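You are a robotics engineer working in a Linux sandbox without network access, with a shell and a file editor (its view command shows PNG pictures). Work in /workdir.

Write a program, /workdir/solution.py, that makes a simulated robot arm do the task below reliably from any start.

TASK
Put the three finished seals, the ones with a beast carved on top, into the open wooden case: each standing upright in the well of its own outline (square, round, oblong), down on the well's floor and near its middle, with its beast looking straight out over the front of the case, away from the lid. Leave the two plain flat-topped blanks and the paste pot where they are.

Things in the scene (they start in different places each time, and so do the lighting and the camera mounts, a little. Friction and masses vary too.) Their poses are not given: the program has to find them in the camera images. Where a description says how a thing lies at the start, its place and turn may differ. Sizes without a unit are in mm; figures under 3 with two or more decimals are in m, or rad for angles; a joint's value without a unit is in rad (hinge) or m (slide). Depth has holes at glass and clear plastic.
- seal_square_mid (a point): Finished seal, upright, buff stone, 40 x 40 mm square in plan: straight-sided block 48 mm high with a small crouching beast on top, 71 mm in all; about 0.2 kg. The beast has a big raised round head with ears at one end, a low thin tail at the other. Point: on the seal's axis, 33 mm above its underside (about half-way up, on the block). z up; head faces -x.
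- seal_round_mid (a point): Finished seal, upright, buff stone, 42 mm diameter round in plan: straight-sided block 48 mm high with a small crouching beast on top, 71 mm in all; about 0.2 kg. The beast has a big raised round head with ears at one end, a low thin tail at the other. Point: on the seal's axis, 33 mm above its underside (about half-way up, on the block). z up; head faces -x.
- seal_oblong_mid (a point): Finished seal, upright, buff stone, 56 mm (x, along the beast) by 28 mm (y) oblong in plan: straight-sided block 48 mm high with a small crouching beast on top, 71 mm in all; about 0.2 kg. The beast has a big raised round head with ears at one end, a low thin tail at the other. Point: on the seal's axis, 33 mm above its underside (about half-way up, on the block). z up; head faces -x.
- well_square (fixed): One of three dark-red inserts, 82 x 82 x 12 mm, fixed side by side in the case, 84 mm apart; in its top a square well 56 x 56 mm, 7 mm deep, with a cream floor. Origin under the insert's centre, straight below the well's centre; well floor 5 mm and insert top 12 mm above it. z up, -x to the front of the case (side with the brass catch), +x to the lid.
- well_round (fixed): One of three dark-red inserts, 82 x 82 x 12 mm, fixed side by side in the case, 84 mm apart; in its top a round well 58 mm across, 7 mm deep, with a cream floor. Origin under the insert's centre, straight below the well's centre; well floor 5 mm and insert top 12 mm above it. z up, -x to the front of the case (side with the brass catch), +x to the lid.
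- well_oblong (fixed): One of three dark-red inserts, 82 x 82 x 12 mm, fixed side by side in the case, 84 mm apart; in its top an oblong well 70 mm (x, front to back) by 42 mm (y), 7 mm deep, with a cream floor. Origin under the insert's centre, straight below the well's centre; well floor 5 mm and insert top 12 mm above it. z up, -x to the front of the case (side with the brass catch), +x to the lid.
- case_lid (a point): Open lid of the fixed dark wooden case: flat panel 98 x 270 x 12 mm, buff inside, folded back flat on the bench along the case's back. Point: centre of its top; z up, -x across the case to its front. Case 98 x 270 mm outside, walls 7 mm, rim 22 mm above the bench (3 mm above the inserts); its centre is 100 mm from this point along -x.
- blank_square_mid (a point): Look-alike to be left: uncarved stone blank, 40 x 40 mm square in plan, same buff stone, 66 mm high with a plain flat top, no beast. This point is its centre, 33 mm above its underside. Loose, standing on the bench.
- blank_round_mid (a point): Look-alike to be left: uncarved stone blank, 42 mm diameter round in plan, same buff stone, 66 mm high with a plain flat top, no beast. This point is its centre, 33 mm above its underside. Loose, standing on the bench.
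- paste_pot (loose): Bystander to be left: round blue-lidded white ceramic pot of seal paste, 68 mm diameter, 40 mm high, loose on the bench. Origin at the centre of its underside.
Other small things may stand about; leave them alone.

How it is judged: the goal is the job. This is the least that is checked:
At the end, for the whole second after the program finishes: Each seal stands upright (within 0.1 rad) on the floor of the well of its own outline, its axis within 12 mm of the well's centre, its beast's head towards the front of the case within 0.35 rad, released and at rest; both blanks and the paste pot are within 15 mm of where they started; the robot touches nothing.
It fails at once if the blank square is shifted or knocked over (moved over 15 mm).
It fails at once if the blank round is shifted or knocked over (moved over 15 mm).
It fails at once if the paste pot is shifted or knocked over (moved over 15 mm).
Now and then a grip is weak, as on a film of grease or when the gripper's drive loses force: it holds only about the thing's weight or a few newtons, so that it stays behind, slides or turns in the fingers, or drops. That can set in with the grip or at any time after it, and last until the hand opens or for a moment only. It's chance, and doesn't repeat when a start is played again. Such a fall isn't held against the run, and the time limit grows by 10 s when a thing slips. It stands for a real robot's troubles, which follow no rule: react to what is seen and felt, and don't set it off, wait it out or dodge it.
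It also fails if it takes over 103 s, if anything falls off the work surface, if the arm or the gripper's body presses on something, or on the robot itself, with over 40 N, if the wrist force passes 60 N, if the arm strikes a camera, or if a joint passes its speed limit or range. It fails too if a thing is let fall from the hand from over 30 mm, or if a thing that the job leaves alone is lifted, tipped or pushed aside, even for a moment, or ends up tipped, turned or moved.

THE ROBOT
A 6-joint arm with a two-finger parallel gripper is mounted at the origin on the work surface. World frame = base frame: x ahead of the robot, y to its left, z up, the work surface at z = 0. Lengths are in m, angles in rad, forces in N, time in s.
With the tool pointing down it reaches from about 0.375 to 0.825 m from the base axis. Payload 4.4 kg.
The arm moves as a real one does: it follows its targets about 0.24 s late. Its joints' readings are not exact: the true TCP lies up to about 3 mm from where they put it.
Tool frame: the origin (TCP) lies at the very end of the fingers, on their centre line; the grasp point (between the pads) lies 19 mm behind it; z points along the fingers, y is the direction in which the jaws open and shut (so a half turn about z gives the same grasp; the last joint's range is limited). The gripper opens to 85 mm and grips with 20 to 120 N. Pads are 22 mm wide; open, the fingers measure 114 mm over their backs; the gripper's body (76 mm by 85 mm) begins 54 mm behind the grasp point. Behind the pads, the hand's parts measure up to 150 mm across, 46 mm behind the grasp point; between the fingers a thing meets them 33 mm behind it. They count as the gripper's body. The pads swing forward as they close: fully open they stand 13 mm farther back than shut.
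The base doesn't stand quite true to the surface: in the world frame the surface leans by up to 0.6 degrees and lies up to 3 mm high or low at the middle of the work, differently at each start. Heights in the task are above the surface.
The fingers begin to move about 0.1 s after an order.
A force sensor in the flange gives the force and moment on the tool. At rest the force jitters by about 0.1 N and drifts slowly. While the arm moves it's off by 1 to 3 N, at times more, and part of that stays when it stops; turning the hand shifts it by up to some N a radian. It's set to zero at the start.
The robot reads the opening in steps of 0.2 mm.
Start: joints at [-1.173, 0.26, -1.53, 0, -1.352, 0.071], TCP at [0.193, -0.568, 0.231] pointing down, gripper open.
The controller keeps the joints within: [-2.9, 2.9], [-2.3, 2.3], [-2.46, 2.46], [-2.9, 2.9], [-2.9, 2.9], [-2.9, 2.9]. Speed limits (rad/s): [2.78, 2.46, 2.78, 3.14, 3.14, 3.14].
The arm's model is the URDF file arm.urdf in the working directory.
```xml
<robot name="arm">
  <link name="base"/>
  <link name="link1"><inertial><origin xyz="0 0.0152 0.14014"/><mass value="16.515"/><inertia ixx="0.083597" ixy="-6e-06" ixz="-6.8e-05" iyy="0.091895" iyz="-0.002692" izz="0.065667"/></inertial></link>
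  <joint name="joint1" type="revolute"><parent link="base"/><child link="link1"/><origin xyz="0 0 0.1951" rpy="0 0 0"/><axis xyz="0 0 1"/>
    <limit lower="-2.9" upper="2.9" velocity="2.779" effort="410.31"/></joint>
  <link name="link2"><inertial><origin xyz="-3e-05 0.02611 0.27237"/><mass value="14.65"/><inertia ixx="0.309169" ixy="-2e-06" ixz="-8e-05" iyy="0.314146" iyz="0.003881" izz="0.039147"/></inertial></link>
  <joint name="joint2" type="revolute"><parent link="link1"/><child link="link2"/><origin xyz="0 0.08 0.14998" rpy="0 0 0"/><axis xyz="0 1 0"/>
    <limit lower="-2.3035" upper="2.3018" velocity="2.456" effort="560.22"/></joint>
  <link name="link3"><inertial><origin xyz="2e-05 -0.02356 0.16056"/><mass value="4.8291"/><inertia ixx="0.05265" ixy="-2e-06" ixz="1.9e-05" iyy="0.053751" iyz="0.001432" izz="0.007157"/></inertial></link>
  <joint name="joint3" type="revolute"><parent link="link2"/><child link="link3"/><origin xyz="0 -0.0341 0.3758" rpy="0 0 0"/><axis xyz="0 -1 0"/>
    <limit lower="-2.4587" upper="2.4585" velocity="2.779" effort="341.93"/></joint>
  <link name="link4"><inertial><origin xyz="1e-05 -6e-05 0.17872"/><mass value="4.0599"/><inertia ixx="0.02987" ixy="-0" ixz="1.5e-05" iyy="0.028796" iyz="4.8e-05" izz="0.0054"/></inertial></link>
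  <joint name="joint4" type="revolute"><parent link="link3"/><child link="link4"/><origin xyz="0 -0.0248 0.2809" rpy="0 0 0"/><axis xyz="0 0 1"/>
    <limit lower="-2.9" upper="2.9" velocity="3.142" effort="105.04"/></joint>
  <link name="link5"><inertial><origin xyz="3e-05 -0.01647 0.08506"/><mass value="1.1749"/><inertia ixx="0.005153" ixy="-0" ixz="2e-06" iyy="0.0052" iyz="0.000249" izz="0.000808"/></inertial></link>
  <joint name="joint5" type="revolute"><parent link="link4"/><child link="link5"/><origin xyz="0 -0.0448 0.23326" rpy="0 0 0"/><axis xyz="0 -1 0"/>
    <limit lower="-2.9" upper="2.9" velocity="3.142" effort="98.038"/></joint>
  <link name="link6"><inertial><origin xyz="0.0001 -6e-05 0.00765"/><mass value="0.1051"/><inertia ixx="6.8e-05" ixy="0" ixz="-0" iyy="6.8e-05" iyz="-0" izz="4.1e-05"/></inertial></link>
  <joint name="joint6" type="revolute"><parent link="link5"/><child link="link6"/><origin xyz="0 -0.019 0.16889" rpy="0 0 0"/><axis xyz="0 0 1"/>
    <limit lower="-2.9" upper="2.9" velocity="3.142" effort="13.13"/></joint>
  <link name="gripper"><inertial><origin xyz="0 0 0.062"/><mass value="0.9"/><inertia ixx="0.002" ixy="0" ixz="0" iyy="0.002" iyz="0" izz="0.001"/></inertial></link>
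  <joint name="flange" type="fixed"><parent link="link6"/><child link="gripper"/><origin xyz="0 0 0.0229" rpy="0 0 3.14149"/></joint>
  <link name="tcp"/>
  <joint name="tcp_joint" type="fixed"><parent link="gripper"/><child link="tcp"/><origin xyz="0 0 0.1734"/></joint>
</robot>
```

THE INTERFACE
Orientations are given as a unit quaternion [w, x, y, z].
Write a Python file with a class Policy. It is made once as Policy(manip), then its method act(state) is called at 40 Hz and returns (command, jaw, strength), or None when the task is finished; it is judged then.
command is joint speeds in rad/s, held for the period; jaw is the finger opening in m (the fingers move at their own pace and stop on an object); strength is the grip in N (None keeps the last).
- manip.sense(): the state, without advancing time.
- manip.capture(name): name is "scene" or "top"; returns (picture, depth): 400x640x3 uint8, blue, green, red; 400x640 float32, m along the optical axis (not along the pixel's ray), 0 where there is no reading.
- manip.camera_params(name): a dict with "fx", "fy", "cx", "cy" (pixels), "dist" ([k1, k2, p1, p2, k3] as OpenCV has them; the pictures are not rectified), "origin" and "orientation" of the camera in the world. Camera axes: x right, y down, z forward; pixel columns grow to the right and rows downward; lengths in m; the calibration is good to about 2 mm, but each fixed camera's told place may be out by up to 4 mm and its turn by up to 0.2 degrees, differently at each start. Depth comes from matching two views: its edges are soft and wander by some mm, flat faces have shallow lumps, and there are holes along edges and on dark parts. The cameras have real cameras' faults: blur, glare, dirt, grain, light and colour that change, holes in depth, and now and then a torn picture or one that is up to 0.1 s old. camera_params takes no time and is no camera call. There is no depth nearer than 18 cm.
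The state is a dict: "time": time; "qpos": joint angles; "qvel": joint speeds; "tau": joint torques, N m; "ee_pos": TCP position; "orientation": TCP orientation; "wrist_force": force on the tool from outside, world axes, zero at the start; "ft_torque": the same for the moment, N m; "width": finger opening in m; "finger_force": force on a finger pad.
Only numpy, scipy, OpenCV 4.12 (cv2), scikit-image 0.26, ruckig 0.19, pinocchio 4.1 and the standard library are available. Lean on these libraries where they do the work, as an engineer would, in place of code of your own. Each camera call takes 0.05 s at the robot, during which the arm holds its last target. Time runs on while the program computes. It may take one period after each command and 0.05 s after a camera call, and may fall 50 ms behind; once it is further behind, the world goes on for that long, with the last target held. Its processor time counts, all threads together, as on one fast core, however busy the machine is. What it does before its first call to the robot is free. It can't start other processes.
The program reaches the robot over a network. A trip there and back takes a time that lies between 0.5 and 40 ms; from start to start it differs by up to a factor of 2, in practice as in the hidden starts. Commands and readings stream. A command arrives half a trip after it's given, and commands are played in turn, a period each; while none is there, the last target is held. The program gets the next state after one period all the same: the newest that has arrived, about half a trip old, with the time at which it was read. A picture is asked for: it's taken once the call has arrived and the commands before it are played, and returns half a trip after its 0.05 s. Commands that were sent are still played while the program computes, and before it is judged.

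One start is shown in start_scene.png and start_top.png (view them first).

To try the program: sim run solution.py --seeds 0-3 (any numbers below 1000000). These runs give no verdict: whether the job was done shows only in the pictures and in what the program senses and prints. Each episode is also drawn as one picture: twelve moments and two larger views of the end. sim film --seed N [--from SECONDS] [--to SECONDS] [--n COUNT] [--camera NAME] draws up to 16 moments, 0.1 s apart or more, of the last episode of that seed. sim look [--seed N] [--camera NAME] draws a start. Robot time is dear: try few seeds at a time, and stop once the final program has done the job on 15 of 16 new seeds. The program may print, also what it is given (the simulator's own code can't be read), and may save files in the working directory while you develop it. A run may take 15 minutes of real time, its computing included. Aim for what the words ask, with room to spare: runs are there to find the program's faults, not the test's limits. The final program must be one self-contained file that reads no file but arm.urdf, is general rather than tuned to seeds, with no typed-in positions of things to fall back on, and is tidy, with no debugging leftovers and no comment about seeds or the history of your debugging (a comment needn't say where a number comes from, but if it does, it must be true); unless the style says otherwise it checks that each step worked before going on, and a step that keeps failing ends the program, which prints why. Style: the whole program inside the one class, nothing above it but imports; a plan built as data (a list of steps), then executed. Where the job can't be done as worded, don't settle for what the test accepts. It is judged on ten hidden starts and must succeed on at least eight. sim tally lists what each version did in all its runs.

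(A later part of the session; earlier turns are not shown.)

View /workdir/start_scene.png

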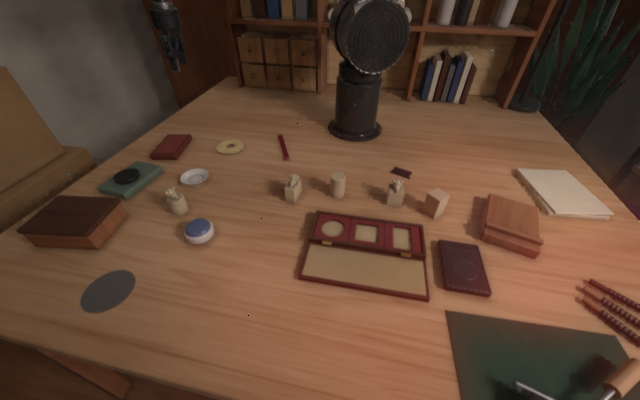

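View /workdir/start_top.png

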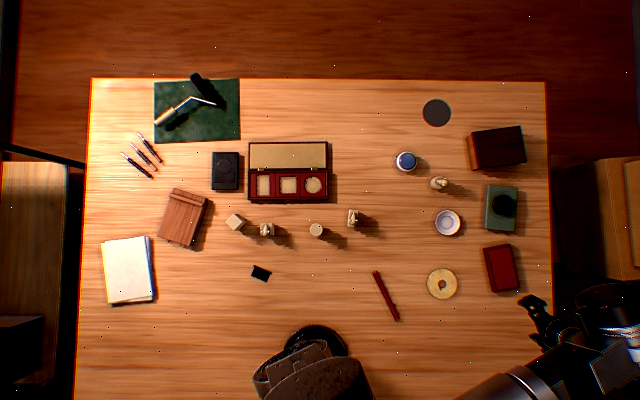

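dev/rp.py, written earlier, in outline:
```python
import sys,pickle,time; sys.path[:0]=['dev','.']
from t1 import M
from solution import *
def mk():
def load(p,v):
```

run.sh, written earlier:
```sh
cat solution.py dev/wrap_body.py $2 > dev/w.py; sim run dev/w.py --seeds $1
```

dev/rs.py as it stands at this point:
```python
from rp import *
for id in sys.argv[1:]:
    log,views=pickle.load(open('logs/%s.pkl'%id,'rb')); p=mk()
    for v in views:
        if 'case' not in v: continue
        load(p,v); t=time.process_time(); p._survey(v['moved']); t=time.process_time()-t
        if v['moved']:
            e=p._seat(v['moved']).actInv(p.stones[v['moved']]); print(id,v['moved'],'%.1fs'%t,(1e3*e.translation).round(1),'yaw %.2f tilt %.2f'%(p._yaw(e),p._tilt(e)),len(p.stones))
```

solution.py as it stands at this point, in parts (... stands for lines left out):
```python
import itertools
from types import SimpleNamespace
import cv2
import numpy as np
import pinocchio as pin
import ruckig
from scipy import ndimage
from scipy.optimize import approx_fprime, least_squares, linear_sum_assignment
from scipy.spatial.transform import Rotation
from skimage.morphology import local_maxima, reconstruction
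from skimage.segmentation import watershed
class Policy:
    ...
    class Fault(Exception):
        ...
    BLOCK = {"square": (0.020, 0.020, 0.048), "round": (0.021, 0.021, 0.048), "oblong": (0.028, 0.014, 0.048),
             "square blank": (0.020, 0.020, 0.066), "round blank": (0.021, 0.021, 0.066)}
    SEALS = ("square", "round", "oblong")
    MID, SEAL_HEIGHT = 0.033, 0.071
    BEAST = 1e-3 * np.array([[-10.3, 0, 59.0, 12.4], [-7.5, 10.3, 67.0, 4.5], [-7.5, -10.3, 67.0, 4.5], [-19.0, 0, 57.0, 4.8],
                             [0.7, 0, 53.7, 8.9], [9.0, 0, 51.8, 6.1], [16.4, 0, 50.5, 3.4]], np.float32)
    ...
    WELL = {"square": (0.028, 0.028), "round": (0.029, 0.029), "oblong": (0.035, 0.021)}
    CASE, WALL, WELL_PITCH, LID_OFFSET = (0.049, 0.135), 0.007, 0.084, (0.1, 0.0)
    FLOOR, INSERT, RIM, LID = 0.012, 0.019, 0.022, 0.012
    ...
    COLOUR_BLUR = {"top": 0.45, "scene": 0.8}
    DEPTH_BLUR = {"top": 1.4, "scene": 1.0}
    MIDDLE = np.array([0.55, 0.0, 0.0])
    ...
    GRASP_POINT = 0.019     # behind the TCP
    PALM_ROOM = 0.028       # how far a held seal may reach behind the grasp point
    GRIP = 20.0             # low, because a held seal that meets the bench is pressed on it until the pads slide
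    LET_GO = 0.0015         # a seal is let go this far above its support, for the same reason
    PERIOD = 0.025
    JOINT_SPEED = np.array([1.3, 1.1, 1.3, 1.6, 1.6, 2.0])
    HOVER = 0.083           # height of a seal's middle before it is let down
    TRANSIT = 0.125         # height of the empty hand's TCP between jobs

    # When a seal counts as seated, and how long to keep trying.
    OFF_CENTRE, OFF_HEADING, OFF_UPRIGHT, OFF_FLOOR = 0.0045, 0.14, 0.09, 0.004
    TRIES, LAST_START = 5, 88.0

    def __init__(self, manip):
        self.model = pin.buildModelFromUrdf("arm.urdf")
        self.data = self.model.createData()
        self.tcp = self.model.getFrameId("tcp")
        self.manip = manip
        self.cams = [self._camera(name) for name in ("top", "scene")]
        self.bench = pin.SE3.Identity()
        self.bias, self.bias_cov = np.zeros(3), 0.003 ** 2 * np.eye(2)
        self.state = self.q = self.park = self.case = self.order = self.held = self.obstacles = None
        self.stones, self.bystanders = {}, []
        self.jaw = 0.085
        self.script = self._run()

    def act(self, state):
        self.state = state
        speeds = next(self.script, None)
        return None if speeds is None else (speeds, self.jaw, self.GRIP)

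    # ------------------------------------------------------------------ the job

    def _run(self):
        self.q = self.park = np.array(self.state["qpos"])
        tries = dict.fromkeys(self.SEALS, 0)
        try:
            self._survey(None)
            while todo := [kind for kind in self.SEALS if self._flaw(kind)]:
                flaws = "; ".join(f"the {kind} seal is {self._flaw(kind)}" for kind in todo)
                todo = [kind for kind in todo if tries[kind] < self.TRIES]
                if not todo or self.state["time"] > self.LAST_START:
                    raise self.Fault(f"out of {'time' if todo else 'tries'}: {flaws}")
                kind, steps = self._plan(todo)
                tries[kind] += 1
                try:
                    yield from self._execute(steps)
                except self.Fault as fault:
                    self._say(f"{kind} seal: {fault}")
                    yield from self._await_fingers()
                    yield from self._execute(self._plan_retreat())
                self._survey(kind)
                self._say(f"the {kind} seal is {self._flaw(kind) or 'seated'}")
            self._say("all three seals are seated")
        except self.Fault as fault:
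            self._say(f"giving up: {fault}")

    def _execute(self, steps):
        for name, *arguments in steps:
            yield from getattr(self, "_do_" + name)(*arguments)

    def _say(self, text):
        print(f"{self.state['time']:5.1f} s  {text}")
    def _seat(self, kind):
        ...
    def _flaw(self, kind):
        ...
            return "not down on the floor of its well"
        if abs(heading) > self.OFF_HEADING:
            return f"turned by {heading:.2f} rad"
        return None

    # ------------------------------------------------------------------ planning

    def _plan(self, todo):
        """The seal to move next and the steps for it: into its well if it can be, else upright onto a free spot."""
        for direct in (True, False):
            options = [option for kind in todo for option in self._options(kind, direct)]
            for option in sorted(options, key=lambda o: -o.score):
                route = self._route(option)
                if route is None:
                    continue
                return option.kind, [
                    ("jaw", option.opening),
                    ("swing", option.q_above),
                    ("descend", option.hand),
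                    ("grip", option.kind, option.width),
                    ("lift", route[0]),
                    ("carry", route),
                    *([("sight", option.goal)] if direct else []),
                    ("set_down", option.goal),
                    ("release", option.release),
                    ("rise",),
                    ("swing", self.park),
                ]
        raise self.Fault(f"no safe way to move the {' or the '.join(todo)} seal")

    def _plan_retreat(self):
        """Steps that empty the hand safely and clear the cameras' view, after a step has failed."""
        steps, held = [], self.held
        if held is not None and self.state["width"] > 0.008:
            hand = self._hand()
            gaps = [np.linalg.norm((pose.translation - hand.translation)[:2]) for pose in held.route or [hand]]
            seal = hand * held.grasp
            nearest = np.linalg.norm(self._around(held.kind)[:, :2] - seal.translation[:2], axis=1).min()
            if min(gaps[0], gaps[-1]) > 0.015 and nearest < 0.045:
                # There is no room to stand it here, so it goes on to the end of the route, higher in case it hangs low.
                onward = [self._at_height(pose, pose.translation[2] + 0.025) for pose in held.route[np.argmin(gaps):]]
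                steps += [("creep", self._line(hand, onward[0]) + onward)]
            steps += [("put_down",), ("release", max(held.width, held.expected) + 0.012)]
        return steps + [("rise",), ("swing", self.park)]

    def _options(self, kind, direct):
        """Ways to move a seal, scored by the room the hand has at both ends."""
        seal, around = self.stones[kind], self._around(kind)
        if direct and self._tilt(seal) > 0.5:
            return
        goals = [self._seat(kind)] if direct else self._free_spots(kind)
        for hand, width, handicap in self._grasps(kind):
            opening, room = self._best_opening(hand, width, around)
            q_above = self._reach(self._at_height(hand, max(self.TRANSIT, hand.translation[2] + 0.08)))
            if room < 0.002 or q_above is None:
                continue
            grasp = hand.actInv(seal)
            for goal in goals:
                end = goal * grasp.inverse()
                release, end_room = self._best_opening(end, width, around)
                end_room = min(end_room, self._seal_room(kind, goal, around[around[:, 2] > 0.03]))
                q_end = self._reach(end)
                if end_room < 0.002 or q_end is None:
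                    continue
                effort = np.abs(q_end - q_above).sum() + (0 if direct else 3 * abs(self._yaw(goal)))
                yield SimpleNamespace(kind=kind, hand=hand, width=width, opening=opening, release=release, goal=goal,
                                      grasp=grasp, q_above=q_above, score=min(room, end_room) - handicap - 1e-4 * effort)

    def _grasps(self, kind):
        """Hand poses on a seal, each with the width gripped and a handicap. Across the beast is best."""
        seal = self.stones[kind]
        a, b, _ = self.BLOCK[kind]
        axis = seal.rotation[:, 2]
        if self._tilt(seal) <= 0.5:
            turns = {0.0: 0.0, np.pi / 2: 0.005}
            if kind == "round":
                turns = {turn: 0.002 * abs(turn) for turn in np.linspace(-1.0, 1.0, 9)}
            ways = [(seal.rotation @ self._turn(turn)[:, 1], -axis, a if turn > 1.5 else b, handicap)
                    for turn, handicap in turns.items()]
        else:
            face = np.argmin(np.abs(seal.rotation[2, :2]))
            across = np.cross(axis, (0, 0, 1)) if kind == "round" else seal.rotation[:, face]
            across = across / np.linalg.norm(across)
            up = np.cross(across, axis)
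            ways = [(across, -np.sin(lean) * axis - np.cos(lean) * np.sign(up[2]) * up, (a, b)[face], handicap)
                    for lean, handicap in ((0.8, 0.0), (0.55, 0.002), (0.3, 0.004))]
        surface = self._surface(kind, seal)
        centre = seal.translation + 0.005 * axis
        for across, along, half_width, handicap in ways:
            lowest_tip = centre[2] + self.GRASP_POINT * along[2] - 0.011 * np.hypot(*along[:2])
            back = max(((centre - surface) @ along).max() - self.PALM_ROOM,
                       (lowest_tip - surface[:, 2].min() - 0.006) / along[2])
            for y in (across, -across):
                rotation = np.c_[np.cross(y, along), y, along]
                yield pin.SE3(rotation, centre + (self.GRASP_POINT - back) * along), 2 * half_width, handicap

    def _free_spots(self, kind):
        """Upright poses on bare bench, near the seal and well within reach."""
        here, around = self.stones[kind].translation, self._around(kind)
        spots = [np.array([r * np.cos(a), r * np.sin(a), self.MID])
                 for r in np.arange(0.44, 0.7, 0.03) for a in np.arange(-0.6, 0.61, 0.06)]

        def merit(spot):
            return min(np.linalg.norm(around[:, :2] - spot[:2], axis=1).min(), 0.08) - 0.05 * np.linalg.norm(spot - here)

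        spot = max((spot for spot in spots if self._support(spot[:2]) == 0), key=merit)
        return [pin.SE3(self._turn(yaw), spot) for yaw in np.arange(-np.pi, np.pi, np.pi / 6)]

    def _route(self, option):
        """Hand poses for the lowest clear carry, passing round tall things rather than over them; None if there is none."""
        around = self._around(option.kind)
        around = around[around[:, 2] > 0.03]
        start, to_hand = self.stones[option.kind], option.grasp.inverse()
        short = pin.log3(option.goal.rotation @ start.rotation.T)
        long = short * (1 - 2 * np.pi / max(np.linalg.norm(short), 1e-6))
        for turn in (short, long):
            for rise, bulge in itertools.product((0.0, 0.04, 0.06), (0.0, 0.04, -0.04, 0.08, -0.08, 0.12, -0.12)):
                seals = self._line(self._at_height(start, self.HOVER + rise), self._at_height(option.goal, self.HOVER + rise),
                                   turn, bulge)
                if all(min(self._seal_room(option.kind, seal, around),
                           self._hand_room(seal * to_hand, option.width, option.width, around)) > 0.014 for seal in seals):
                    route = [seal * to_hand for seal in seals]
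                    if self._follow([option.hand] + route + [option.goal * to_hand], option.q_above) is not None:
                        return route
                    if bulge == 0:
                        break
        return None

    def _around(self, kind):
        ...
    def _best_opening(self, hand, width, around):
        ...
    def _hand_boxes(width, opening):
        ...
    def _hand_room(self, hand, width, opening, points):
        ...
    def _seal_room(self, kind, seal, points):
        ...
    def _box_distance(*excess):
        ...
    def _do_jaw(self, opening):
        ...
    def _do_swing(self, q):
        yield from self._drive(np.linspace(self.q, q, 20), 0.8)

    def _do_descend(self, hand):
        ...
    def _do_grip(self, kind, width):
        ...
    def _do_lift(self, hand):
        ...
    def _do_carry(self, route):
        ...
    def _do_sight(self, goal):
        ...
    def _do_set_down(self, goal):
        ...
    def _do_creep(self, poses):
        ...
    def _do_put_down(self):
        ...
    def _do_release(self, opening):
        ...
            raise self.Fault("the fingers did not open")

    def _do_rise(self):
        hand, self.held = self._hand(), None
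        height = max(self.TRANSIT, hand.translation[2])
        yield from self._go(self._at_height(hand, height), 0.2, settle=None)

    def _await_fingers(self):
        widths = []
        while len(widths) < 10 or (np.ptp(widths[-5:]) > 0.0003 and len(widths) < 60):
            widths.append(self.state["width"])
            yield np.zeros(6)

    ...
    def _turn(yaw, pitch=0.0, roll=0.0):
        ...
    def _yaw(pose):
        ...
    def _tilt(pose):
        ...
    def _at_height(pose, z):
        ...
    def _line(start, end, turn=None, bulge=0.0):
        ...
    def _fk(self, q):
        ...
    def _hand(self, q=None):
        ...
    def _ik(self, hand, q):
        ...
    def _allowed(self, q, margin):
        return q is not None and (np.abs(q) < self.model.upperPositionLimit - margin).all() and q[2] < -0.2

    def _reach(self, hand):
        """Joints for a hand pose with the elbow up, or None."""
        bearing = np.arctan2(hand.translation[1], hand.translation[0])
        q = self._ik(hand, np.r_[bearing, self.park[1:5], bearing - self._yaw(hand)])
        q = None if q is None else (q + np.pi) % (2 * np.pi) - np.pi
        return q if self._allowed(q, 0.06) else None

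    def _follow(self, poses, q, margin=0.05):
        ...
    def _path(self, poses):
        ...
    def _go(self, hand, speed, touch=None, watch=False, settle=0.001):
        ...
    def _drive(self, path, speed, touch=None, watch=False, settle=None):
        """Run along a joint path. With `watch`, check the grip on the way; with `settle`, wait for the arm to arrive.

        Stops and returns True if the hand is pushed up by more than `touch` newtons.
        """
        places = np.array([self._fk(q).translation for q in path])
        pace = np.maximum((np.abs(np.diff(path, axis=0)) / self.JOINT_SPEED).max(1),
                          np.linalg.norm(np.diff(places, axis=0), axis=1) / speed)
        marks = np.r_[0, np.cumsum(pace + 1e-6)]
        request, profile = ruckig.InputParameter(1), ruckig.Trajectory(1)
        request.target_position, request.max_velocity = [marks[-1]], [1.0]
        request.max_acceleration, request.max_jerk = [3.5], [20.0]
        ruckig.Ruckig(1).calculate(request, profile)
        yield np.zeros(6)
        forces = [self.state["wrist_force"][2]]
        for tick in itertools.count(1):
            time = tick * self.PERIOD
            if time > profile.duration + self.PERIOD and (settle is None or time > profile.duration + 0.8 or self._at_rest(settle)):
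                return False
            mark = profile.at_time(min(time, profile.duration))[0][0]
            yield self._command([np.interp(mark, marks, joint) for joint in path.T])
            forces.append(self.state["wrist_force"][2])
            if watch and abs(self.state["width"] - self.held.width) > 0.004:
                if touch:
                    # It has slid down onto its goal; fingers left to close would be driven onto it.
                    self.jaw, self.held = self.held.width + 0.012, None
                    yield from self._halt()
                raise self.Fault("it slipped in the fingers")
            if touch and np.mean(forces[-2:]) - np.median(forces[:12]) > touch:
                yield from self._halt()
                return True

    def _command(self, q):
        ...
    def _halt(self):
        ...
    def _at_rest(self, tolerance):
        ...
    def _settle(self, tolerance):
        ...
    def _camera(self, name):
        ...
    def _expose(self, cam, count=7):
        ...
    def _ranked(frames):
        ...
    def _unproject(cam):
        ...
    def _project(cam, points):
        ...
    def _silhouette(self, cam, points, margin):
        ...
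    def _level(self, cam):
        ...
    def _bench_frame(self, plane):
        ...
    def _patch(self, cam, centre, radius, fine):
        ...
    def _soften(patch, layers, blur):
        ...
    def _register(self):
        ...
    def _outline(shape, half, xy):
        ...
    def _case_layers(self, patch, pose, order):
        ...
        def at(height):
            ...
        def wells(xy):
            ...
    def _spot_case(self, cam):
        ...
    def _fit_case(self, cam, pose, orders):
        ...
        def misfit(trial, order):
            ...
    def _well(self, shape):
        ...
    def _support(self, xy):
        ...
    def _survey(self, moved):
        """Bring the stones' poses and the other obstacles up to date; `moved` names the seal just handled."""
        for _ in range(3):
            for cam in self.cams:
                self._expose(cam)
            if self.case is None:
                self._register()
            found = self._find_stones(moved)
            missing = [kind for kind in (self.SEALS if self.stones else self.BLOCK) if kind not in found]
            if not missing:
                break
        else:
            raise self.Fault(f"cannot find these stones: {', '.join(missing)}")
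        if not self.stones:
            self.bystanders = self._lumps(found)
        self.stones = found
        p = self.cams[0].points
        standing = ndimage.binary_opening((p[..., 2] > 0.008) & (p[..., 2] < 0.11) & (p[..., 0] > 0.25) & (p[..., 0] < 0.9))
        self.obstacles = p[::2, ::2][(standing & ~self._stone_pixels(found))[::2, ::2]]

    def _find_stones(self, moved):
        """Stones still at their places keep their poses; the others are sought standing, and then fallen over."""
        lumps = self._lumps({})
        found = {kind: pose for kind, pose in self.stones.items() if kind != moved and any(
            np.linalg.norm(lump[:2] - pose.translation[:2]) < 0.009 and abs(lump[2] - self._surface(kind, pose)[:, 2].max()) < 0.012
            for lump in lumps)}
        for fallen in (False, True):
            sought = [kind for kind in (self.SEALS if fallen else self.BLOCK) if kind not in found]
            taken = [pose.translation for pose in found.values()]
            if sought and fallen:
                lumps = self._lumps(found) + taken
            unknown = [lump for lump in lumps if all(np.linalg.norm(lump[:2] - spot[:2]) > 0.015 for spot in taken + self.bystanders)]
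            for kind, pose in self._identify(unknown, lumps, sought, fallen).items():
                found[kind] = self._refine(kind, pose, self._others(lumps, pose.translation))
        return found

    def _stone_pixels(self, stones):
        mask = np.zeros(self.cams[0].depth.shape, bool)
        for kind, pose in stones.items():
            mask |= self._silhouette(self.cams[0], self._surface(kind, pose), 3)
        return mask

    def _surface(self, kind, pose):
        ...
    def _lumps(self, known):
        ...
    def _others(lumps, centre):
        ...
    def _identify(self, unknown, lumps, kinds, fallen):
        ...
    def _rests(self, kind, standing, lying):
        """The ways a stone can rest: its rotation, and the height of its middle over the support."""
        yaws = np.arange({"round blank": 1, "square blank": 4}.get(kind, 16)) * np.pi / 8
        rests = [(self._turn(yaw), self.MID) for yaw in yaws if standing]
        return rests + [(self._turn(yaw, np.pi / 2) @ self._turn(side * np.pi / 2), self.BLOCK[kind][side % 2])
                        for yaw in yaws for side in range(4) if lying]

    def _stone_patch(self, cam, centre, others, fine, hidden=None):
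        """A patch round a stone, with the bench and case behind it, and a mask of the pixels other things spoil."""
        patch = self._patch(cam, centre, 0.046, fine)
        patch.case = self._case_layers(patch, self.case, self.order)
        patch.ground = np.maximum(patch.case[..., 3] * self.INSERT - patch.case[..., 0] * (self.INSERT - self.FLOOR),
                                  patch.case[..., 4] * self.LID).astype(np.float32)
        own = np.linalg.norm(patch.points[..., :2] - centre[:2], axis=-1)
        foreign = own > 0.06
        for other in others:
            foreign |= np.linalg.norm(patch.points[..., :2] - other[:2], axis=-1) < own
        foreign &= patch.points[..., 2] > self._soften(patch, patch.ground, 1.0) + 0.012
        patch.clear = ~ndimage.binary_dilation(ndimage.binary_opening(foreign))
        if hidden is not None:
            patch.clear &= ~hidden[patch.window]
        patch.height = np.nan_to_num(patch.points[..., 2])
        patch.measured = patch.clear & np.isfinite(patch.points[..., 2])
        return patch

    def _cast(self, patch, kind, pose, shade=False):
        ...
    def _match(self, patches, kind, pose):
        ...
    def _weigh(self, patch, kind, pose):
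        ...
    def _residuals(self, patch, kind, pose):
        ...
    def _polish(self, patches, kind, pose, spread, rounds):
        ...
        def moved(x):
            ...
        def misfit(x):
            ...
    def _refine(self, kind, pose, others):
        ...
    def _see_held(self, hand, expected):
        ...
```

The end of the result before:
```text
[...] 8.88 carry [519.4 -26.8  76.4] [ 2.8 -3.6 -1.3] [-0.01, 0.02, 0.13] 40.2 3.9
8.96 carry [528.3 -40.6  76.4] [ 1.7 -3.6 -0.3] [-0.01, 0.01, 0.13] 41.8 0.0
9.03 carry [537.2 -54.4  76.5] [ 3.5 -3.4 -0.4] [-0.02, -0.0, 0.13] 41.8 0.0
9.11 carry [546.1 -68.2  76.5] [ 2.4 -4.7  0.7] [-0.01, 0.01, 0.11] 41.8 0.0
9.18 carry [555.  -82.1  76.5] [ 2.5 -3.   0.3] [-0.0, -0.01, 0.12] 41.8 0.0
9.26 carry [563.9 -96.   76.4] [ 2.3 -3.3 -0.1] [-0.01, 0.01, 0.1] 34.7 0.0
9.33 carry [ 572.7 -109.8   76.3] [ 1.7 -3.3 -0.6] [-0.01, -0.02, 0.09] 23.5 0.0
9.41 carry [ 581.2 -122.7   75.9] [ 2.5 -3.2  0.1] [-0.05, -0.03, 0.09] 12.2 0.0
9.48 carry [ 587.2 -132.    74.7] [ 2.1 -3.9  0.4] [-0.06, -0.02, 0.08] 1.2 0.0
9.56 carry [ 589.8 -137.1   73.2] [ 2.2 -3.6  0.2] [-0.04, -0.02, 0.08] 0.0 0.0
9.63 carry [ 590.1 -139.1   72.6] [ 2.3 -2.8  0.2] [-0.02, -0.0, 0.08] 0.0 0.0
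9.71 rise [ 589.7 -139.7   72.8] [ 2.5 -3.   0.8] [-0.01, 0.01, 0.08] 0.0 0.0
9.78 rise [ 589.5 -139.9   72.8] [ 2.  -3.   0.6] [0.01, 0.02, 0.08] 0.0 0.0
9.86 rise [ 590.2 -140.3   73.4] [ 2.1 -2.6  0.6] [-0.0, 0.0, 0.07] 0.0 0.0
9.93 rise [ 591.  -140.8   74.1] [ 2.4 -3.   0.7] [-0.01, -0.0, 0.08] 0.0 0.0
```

```bash
cd /workdir; python3 - <<'E'
s=open('solution.py').read()
def rep(a,b):
    global s
    assert s.count(a)==1,(s.count(a),a); s=s.replace(a,b)
def between(a,b,new):
    global s
    i=s.index(a); j=s.index(b,i); s=s[:i]+new+s[j:]
between("    def _run(self):","    def _execute",'''    def _run(self):
        self.q = self.park = np.array(self.state["qpos"])
        tries = dict.fromkeys(self.SEALS, 0)
        try:
            self._survey(None)
            while todo := [kind for kind in self.SEALS if self._flaw(kind)]:
                flaws = "; ".join(f"the {kind} seal is {self._flaw(kind)}" for kind in todo)
                todo = [kind for kind in todo if tries[kind] < self.TRIES]
                if not todo or self.state["time"] > self.deadline - self.ROUND_TIME:
                    raise self.Fault(f"out of {'time' if todo else 'tries'}: {flaws}")
                kind, steps = self._plan(todo)
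                tries[kind] += 1
                try:
                    yield from self._execute(steps)
                except self.Fault as fault:
                    self._say(f"{kind} seal: {fault}")
                    yield from self._await_fingers()
                    yield from self._execute(self._plan_retreat(kind))
            self._say("all three seals are seated")
        except self.Fault as fault:
            self._say(f"giving up: {fault}")

''')
between("    def _plan(self, todo):","    def _plan_retreat",'''    def _plan(self, todo):
        """The seal to move next and the steps for it.

        A fallen seal comes first: it is stood up on a free spot, or laid there if there is no room to lean the hand.
        A standing seal goes into its well, or is first turned on a free spot if one grasp cannot do it.
        """
        fallen = [kind for kind in todo if self._tilt(self.stones[kind]) > self.FALLEN]
        standing = [kind for kind in todo if kind not in fallen]
        for aim, kinds in (("stand", fallen), ("lay", fallen), ("seat", standing), ("stand", standing)):
            options = [option for kind in kinds for option in self._options(kind, aim)]
            for option in sorted(options, key=lambda o: -o.score):
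                route = self._route(option)
                if route is None:
                    continue
                return option.kind, [
                    ("jaw", option.opening),
                    ("swing", option.q_above),
                    ("descend", option.hand),
                    ("grip", option.kind, option.width),
                    ("lift", route[0]),
                    ("carry", route),
                    *([("sight", option.goal)] if aim == "seat" else []),
                    ("set_down", option.goal),
                    ("release", option.release),
                    ("rise",),
                    ("swing", self.park),
                    ("inspect", option.kind, aim == "seat"),
                ]
        raise self.Fault(f"no safe way to move the {' or the '.join(todo)} seal")

''')
rep("def _plan_retreat(self):","def _plan_retreat(self, kind):")
rep("""clear the cameras' view, after a step has failed.""","""see where things stand, after a step has failed.""")
rep("""return steps + [("rise",), ("swing", self.park)]""","""return steps + [("rise",), ("swing", self.park), ("inspect", kind, False)]""")
rep("np.linalg.norm(self._around(held.kind)[:, :2]","np.linalg.norm(self._around(kind)[:, :2]")
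between("    def _options(","        for hand, width, handicap in self._grasps",'''    def _options(self, kind, aim):
        """Ways to move a seal, scored by the room the hand has at both ends."""
        seal, around = self.stones[kind], self._around(kind)
        goals = self._goals(kind, aim)
''')
rep("""                effort = np.abs(q_end - q_above).sum() + (0 if direct else 3 * abs(self._yaw(goal)))""",
"""                effort = np.abs(q_end - q_above).sum() + 3 * abs(self._yaw(self._seat(kind).actInv(goal)))""")
rep("if self._tilt(seal) <= 0.5:","if self._tilt(seal) <= self.FALLEN:")
rep("((0.8, 0.0), (0.55, 0.002), (0.3, 0.004))]","((0.8, 0.0), (0.55, 0.001), (0.3, 0.003), (0.0, 0.0), (-0.35, 0.002))]")
between("    def _free_spots","        spots = [",'''    def _goals(self, kind, aim):
        """Where to put a seal: in its well, or standing or lying at any heading on a bare spot nearby."""
        if aim == "seat":
            return [pin.SE3(np.eye(3), -self.trim) * self._seat(kind)]
        seal, around = self.stones[kind], self._around(kind)
''')
between("        def merit(spot):","    def _route",'''        def merit(spot):
            room = np.linalg.norm(around[:, :2] - spot[:2], axis=1).min()
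            return min(room, 0.09) - 0.05 * np.linalg.norm(spot - seal.translation)

        spot = max((spot for spot in spots if self._support(spot[:2]) == 0), key=merit)
        rotation = np.eye(3)
        if aim == "lay":
            axis = seal.rotation[:, 2]
            rotation = Rotation.align_vectors(axis * (1, 1, 0), axis)[0].as_matrix() @ seal.rotation
            spot[2] = -self._surface(kind, pin.SE3(rotation, np.zeros(3)))[:, 2].min()
        return [pin.SE3(self._turn(yaw) @ rotation, spot) for yaw in np.arange(-np.pi, np.pi, np.pi / 6)]

''')
rep('''        yield from self._drive(np.linspace(self.q, q, 20), 0.8)
''','''        """Move the empty hand in joint space, with the shoulder drawn back if it would otherwise pass too low."""
        corners = np.array([(i * a, j * b, front) for a, b, front in self._hand_boxes(self.jaw, self.jaw)
                            for i in (-1, 1) for j in (-1, 1)])
        path = np.linspace(self.q, q, 20)
        for _ in range(10):
            if min((corners @ hand.rotation[2] + hand.translation[2]).min() for hand in map(self._hand, path)) > 0.1:
                break
            path[:, 1] -= 0.03 * np.sin(np.linspace(0, np.pi, 20))
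        yield from self._drive(path, 0.8)
''')
rep('''    def _await_fingers(self):''','''    def _do_inspect(self, kind, aimed):
        """Look at the result. How far an aimed seal landed from the middle of its well corrects the next aim."""
        self._survey(kind)
        miss = self.stones[kind].translation - self._seat(kind).translation
        if aimed and np.linalg.norm(miss) < 0.008:
            self.trim[:2] += 0.5 * miss[:2]
        self._say(f"the {kind} seal is {self._flaw(kind) or 'seated'}")
        yield np.zeros(6)

    def _await_fingers(self):''')
rep('''        return q is not None and (np.abs(q) < self.model.upperPositionLimit - margin).all() and q[2] < -0.2
''','''        """Within the joints' limits, elbow up, hand not too flat, and wrist clear of the cameras."""
        if q is None or (np.abs(q) > self.model.upperPositionLimit - margin).any() or q[2] > -0.2:
            return False
        flat = self._fk(q).rotation[2, 2] > -0.25
        return not flat and all(np.linalg.norm(self.data.oMi[5].translation - cam.origin) > 0.22 for cam in self.cams)
''')
rep("Joints for a hand pose with the elbow up, or None.","Joints for a hand pose, or None.")
rep('''                raise self.Fault("it slipped in the fingers")''','''                self.deadline = self.TIME_LIMIT + self.SLIP_ALLOWANCE
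                raise self.Fault("it slipped in the fingers")''')
rep("0.0045, 0.14, 0.09, 0.004\n    TRIES, LAST_START = 5, 88.0","0.005, 0.15, 0.09, 0.004\n    FALLEN = 0.5            # tilt beyond which a seal has to be stood up again\n    TRIES, TIME_LIMIT, SLIP_ALLOWANCE, ROUND_TIME = 5, 103.0, 10.0, 18.0")
rep('''        self.bias, self.bias_cov = np.zeros(3), 0.003 ** 2 * np.eye(2)
''','''        self.bias, self.bias_cov = np.zeros(3), 0.003 ** 2 * np.eye(2)    # the hand as seen, less the hand as reckoned
        self.trim = np.zeros(3)                                           # where seals land, less where they were aimed
        self.deadline = self.TIME_LIMIT
''')
rep("(self.SEALS if fallen else self.BLOCK) if kind not in found]\n            taken","self.BLOCK if kind not in found]\n            taken")
between("        yaws = np.arange({","    def _stone_patch",'''        yaws = np.arange(16) * np.pi / 8
        distinct = {"round blank": 1, "square blank": 4}.get(kind, len(yaws))
        rests = [(self._turn(yaw), self.MID) for yaw in yaws[:distinct] if standing]
        return rests + [(self._turn(yaw, np.pi / 2) @ self._turn(side * np.pi / 2), self.BLOCK[kind][side % 2])
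                        for yaw in yaws for side in range(4 if kind in self.SEALS else 1) if lying]

''')
open('solution.py','w').write(s)
E
cat > dev/rl.py <<'E'
from rp import *
for id in sys.argv[1:]:
    log,views=pickle.load(open('logs/%s.pkl'%id,'rb')); p=mk()
    for v in views:
        if 'case' not in v: continue
        load(p,v); t=time.process_time(); p._survey(v['moved']); t1=time.process_time()
        todo=[k for k in p.SEALS if p._flaw(k)]
        if not todo: continue
        try:
            k,st=p._plan(todo); d={s[0]:s[1:] for s in st}
            print(id,v['t'],'%.1f %.1f'%(t1-t,time.process_time()-t1),k,p._flaw(k),'hand tilt %.2f'%np.arccos(-d['descend'][0].rotation[2,2]),'tcp',d['descend'][0].translation,'goal',d['set_down'][0].translation,'%.2f'%p._tilt(d['set_down'][0]))
        except p.Fault as f: print(id,f)
E
export OMP_NUM_THREADS=1 OPENBLAS_NUM_THREADS=1; python3 dev/rl.py lie13 lie14
cat > dev/t5.py <<'E'
from rp import *
import glob,solution
from scipy.spatial.distance import cdist
o=solution.linear_sum_assignment
def lsa(c):
    r,k=o(c); best=c[r,k].sum(); alt=[]
    for i,j in zip(r,k):
        d=c.copy(); d[i,j]=1; a,b=o(d); alt.append(d[a,b].sum()-best)
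    if len(r)==5: print('  worst %.1f'%(1e3*np.sqrt(c[r,k].max())),'margin',np.round(np.array(alt)*1e6,1),end=' ')
    return r,k
solution.linear_sum_assignment=lsa
for f in sorted(glob.glob('data/s*.pkl'))+['logs/%s.pkl'%i for i in '0.41421 0.44284 0.42735 0.40562 0.41570'.split()]:
    if f.startswith('data'): d=pickle.load(open(f,'rb')); p=Policy(M(d))
    else: p=mk(); load(p,pickle.load(open(f,'rb'))[1][0])
    p._survey(None); S={k:p._surface(k,v) for k,v in p.stones.items()}
    print(f,'min gap %.0f'%(1e3*min(cdist(S[a],S[b]).min() for a in p.SEALS for b in S if a!=b)))
E
python3 dev/t5.py
```

```text
lie13 0.0833 1.6 0.1 square 256 mm from the middle of its well hand tilt 0.00 tcp [0.4677 0.0504 0.0245] goal [ 0.6061 -0.1655  0.045 ] 0.00
lie13 12.0333 0.6 0.1 square tilted by 1.62 rad hand tilt 0.60 tcp [0.5601 0.0219 0.0103] goal [0.4991 0.03   0.033 ] 0.00
lie13 27.125 0.7 0.1 square tilted by 1.62 rad hand tilt 0.60 tcp [0.5601 0.0219 0.0103] goal [0.4991 0.03   0.033 ] 0.00
lie13 43.8167 0.5 0.2 square tilted by 1.62 rad hand tilt 0.07 tcp [0.5654 0.0234 0.0048] goal [0.4991 0.03   0.0208] 1.57
lie14 0.075 1.7 0.1 square 151 mm from the middle of its well hand tilt 0.00 tcp [ 0.4951 -0.0511  0.0245] goal [0.6138 0.0421 0.045 ] 0.00
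lie14 12.325 0.7 0.1 square tilted by 1.44 rad hand tilt 0.67 tcp [0.6331 0.0524 0.0295] goal [ 0.47  -0.     0.033] 0.00
lie14 28.1333 0.7 0.1 square tilted by 1.44 rad hand tilt 0.67 tcp [0.6331 0.0524 0.0295] goal [ 0.47  -0.     0.033] 0.00
lie14 43.075 0.9 0.1 square tilted by 1.44 rad hand tilt 0.67 tcp [0.6331 0.0524 0.0295] goal [0.4692 0.0282 0.033 ] 0.00
lie14 57.8417 0.3 0.0 square 142 mm from the middle of its well hand tilt 0.00 tcp [0.4725 0.0259 0.0245] goal [0.6138 0.0421 0.045 ] 0.00
  worst 4.3 margin [16.5 16.5 22.7 19.7 29.3] data/s0.pkl min gap 78
  worst 4.1 margin [13.6 13.6 27.6 24.7 26.6] data/s1.pkl min gap 29
  worst 3.9 margin [ 8.4  8.4 24.3 12.6 12.6] data/s10.pkl min gap 12
  worst 4.0 margin [16.9 16.9 22.6 21.7 19.6] data/s11.pkl min gap 98
  worst 4.0 margin [11.4 11.4 22.8 19.3 19.3] data/s2.pkl min gap 75
  worst 4.1 margin [13.2 13.2 23.3 17.8 17.8] data/s3.pkl min gap 59
  worst 3.8 margin [13.2 13.2 28.  23.8 24.7] data/s4.pkl min gap 31
  worst 4.3 margin [17.7 17.7 25.5 19.3 19.3] data/s5.pkl min gap 36
  worst 4.0 margin [17.5 17.5 22.8 23.7 22. ] data/s6.pkl min gap 32
  worst 4.2 margin [15.1 15.1 20.9 25.6 25. ] data/s7.pkl min gap 61
  worst 4.0 margin [17.6 17.6 28.4 22.4 24. ] data/s8.pkl min gap 50
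  worst 4.0 margin [19.8 19.8 23.3 16.4 16.4] data/s9.pkl min gap 36
  worst 3.9 margin [17.4 17.4 25.  22.7 22.7] logs/0.41421.pkl min gap 49
  worst 3.3 margin [16.3 16.3 30.5 25.9 25.9] logs/0.44284.pkl min gap 42
  worst 3.6 margin [ 3.4  3.4 26.4 28.5 26.2] logs/0.42735.pkl min gap 81
  worst 4.0 margin [15.5 15.5 22.7 22.9 22.9] logs/0.40562.pkl min gap 29
  worst 3.9 margin [14.8 14.8 24.4 23.1 24.4] logs/0.41570.pkl min gap 74
```

```bash
cd /workdir; cat > dev/t6.py <<'E'
from rp import *
import glob
for f in sorted(glob.glob('data/s*.pkl'))+['logs/%s.pkl'%i for i in '0.41421 0.44284 0.42735 0.40562 0.41570'.split()]:
    if f.startswith('data'): d=pickle.load(open(f,'rb')); p=Policy(M(d))
    else: p=mk(); load(p,pickle.load(open(f,'rb'))[1][0])
    p._survey(None); lumps=p._lumps({}); out=[]
    for k,o in (('square','round'),('round','square')):
        pos=p.stones[k].translation; others=p._others(lumps,pos); c=[]
        for kk in (k,o):
            pose=p._refine(kk,pin.SE3(p.stones[k].rotation,pos),others)
            pas=[p._stone_patch(cam,pos,others,3) for cam in p.cams]
            cc=[]
            for pa in pas:
                p._weigh(pa,kk,pose); cc.append(np.log(pa.noise).sum())
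            c.append(cc)
        out.append(np.subtract(c[1],c[0]))
    print(f,np.round(out,2).ravel(),np.sum(out).round(2))
E
export OMP_NUM_THREADS=1 OPENBLAS_NUM_THREADS=1; python3 dev/t6.py
```

```text
data/s0.pkl [ 0.37  0.35 -0.02  0.24] 0.95
data/s1.pkl [-0.06  0.45  0.48  0.84] 1.71
data/s10.pkl [0.14 0.39 0.28 0.13] 0.95
data/s11.pkl [0.34 0.41 0.34 0.14] 1.23
data/s2.pkl [0.35 0.5  0.19 0.53] 1.57
data/s3.pkl [0.42 0.19 0.13 0.17] 0.9
data/s4.pkl [ 0.45 -0.   -0.06  0.39] 0.78
data/s5.pkl [0.17 0.33 0.03 0.4 ] 0.94
data/s6.pkl [ 0.35  0.18 -0.    0.27] 0.8
data/s7.pkl [0.39 0.5  0.25 0.36] 1.49
data/s8.pkl [0.05 0.61 0.23 0.17] 1.06
data/s9.pkl [0.23 0.6  0.47 0.48] 1.78
logs/0.41421.pkl [0.31 0.32 0.14 0.55] 1.33
logs/0.44284.pkl [0.25 0.51 0.53 0.63] 1.92
logs/0.42735.pkl [0.45 0.25 0.2  0.73] 1.64
logs/0.40562.pkl [ 0.56 -0.01  0.21  0.68] 1.44
logs/0.41570.pkl [ 0.33  0.36 -0.11  0.51] 1.1
```

```bash
cd /workdir; python3 - <<'E'
s=open('solution.py').read()
def rep(a,b):
    global s
    assert s.count(a)==1,(s.count(a),a); s=s.replace(a,b)
rep('''        if not self.stones:
            self.bystanders = self._lumps(found)
''','''        if not self.stones:
            found |= self._square_and_round(found)
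            self.bystanders = self._lumps(found)
''')
rep('''    def _stone_pixels(''','''    def _square_and_round(self, found):
        """These two look much alike in depth, so swap them if the colour pictures clearly say so."""
        def misfit(stones):
            total = 0.0
            for (kind, pose), cam in itertools.product(stones.items(), self.cams):
                patch = self._stone_patch(cam, pose.translation, self._others(places, pose.translation), 3)
                total += np.log(patch.noise).sum() if self._weigh(patch, kind, pose) else np.nan
            return total

        places = [pose.translation for pose in found.values()]
        named = {kind: found[kind] for kind in ("square", "round")}
        swapped = {kind: self._refine(kind, pose, self._others(places, pose.translation))
                   for kind, pose in zip(("round", "square"), named.values())}
        return swapped if misfit(swapped) < misfit(named) - 0.25 else named

    def _stone_pixels(''')
rep("surface[:, 2].min() - 0.006)","surface[:, 2].min() - 0.008)")
open('solution.py','w').write(s)
E
cp dev/drop.py dev/d1.py; echo "Policy.MODES={'0.41421':('carry',.9,.3),'0.44284':('carry',.8,.3),'0.40562':('carry',.9,.3),'0.40479':('carry',1.6,.12)}" >> dev/d1.py; sh dev/run.sh 11,12,13,15 dev/d1.py
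```

```text
seed 11: ran (74.06 s, 3.42 s of it while the program computed)
  peaks (forces smoothed over 0.04 s; joint_speed as a share of its limit): {'wrist_N': 15.27, 'joint_speed': 0.63}
  printed:
    id 0.40479
          grip w=41.2 dFz=16 ff=20;FORCED carry 1.6 0.12
     carry ffmin=0 dFz=3.0; 10.3 s  round seal: it slipped in the fingers
          err [  8.9  -2.3 -11.4] yaw 0.96 tilt 1.59
     13.4 s  the round seal is tilted by 1.59 rad
          grip w=41.0 dFz=8 ff=22; carry ffmin=21 dFz=0.7; touch dz=2.4 Fpk=1
          err [  31.3 -226.2  -12. ] yaw -0.26 tilt 0.00
     27.8 s  the round seal is 228 mm from the middle of its well
          grip w=41.2 dFz=13 ff=20; carry ffmin=21 dFz=-1.4; seen [-1.4  0.8 -0.3] bias [0. 0.]; touch dz=2.2 Fpk=1
          err [1.2 0.5 0. ] yaw -0.00 tilt 0.00
     41.9 s  the round seal is seated
          grip w=27.5 dFz=17 ff=22; carry ffmin=20 dFz=0.2; seen [-2.9 -0.  -2.3] bias [-0.1  0.1]; touch dz=2.3 Fpk=1
          err [3.5 1.8 0. ] yaw 0.06 tilt 0.00
     56.9 s  the oblong seal is seated
          grip w=39.6 dFz=15 ff=21; carry ffmin=22 dFz=-0.3; seen [-0.3  1.3 -1.6] bias [-1.8 -0.1]; touch dz=2.2 Fpk=1
          err [-1.8 -1.6  0. ] yaw -0.01 tilt 0.00
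     71.4 s  the square seal is seated
     72.7 s  all three seals are seated
seed 12: ran (49.39 s, 2.27 s of it while the program computed)
  peaks (forces smoothed over 0.04 s; joint_speed as a share of its limit): {'wrist_N': 20.8, 'joint_speed': 0.63}
  printed:
    id 0.41421
          grip w=27.7 dFz=16 ff=22;FORCED carry 0.9 0.3
     carry ffmin=0 dFz=2.1;  9.1 s  oblong seal: it slipped in the fingers
          err [-2.   3.3  0. ] yaw 0.13 tilt 0.00
     13.1 s  the oblong seal is seated
          grip w=41.4 dFz=14 ff=20; carry ffmin=21 dFz=-0.7; seen [-3.   2.3 -0.7] bias [0. 0.]; touch dz=2.6 Fpk=6
          err [1.8 1.  0. ] yaw 0.02 tilt 0.00
     30.4 s  the round seal is seated
          grip w=39.8 dFz=15 ff=21; carry ffmin=20 dFz=-0.4; seen [2.2 1.1 0. ] bias [-0.8  1.8]; touch dz=2.2 Fpk=1
          err [ 0.5 -0.2  0. ] yaw 0.02 tilt 0.00
     46.6 s  the square seal is seated
     48.1 s  all three seals are seated
seed 13: ran (74.69 s, 2.62 s of it while the program computed)
  peaks (forces smoothed over 0.04 s; joint_speed as a share of its limit): {'wrist_N': 23.55, 'joint_speed': 0.63}
  printed:
    id 0.44284
          grip w=40.0 dFz=17 ff=20;FORCED carry 0.8 0.3
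     carry ffmin=0 dFz=0.9;  8.8 s  square seal: it slipped in the fingers
          err [-89.  171.1 -24.2] yaw -1.18 tilt 1.56
     11.6 s  the square seal is tilted by 1.56 rad
          grip w=41.0 dFz=14 ff=18; carry ffmin=19 dFz=-4.4; touch dz=4.4 Fpk=32
          err [-152.7  164.9  -12. ] yaw 1.24 tilt 0.00
     25.4 s  the square seal is 225 mm from the middle of its well
          grip w=39.6 dFz=16 ff=21; carry ffmin=20 dFz=-0.5; seen [-0.5  3.4 -0.9] bias [0. 0.]; touch dz=2.3 Fpk=1
          err [ 0.2 -0.2  0. ] yaw -0.01 tilt 0.00
     39.9 s  the square seal is seated
          grip w=28.2 dFz=19 ff=20; carry ffmin=19 dFz=-0.6; seen [ 0.2  0.  -1.2] bias [0.9 1.8]; touch dz=2.1 Fpk=1
          err [2.1 0.6 0. ] yaw 0.03 tilt 0.00
     56.5 s  the oblong seal is seated
          grip w=41.4 dFz=16 ff=20; carry ffmin=21 dFz=0.1; seen [-0.1  2.  -0.6] bias [1.  1.9]; touch dz=2.2 Fpk=1
          err [-0.3  0.6  0. ] yaw 0.08 tilt 0.00
     72.0 s  the round seal is seated
     73.4 s  all three seals are seated
seed 15: ran (75.84 s, 3.98 s of it while the program computed)
  peaks (forces smoothed over 0.04 s; joint_speed as a share of its limit): {'wrist_N': 46.9, 'joint_speed': 0.63}
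  printed:
    id 0.40562
          grip w=41.4 dFz=16 ff=20;FORCED carry 0.9 0.3
     carry ffmin=0 dFz=0.7;  9.6 s  round seal: it slipped in the fingers
          err [-116.   -80.5  -22.9] yaw -3.01 tilt 1.54
     12.5 s  the round seal is tilted by 1.54 rad
          grip w=41.0 dFz=7 ff=22; carry ffmin=21 dFz=-3.5; touch dz=6.3 Fpk=41
          err [-186.1  -76.2  -12. ] yaw 1.10 tilt 0.00
     26.9 s  the round seal is 201 mm from the middle of its well
          grip w=41.2 dFz=13 ff=20; carry ffmin=22 dFz=-1.3; seen [-0.4  3.7 -0.4] bias [0. 0.]; touch dz=4.4 Fpk=49
          err [-1.5 -0.3  0. ] yaw 0.02 tilt 0.00
     40.4 s  the round seal is seated
          grip w=27.5 dFz=15 ff=23; carry ffmin=21 dFz=-0.3; seen [-2.5  1.4 -0.7] bias [1.1 2. ]; touch dz=2.2 Fpk=1
          err [ 1.8 -0.   0. ] yaw -0.01 tilt 0.00
     56.9 s  the oblong seal is seated
          grip w=42.4 dFz=18 ff=18; carry ffmin=21 dFz=-0.4; seen [ 0.9  0.1 -0.5] bias [0.6 3.1]; touch dz=2.2 Fpk=1
          err [ 0. -1.  0.] yaw 0.02 tilt 0.00
     73.0 s  the square seal is seated
     74.5 s  all three seals are seated
seed 11 drawn, picture: /workdir/pics/film_33_11.png
seed 12 drawn, picture: /workdir/pics/film_33_12.png
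seed 13 drawn, picture: /workdir/pics/film_33_13.png
seed 15 drawn, picture: /workdir/pics/film_33_15.png
4 run
```

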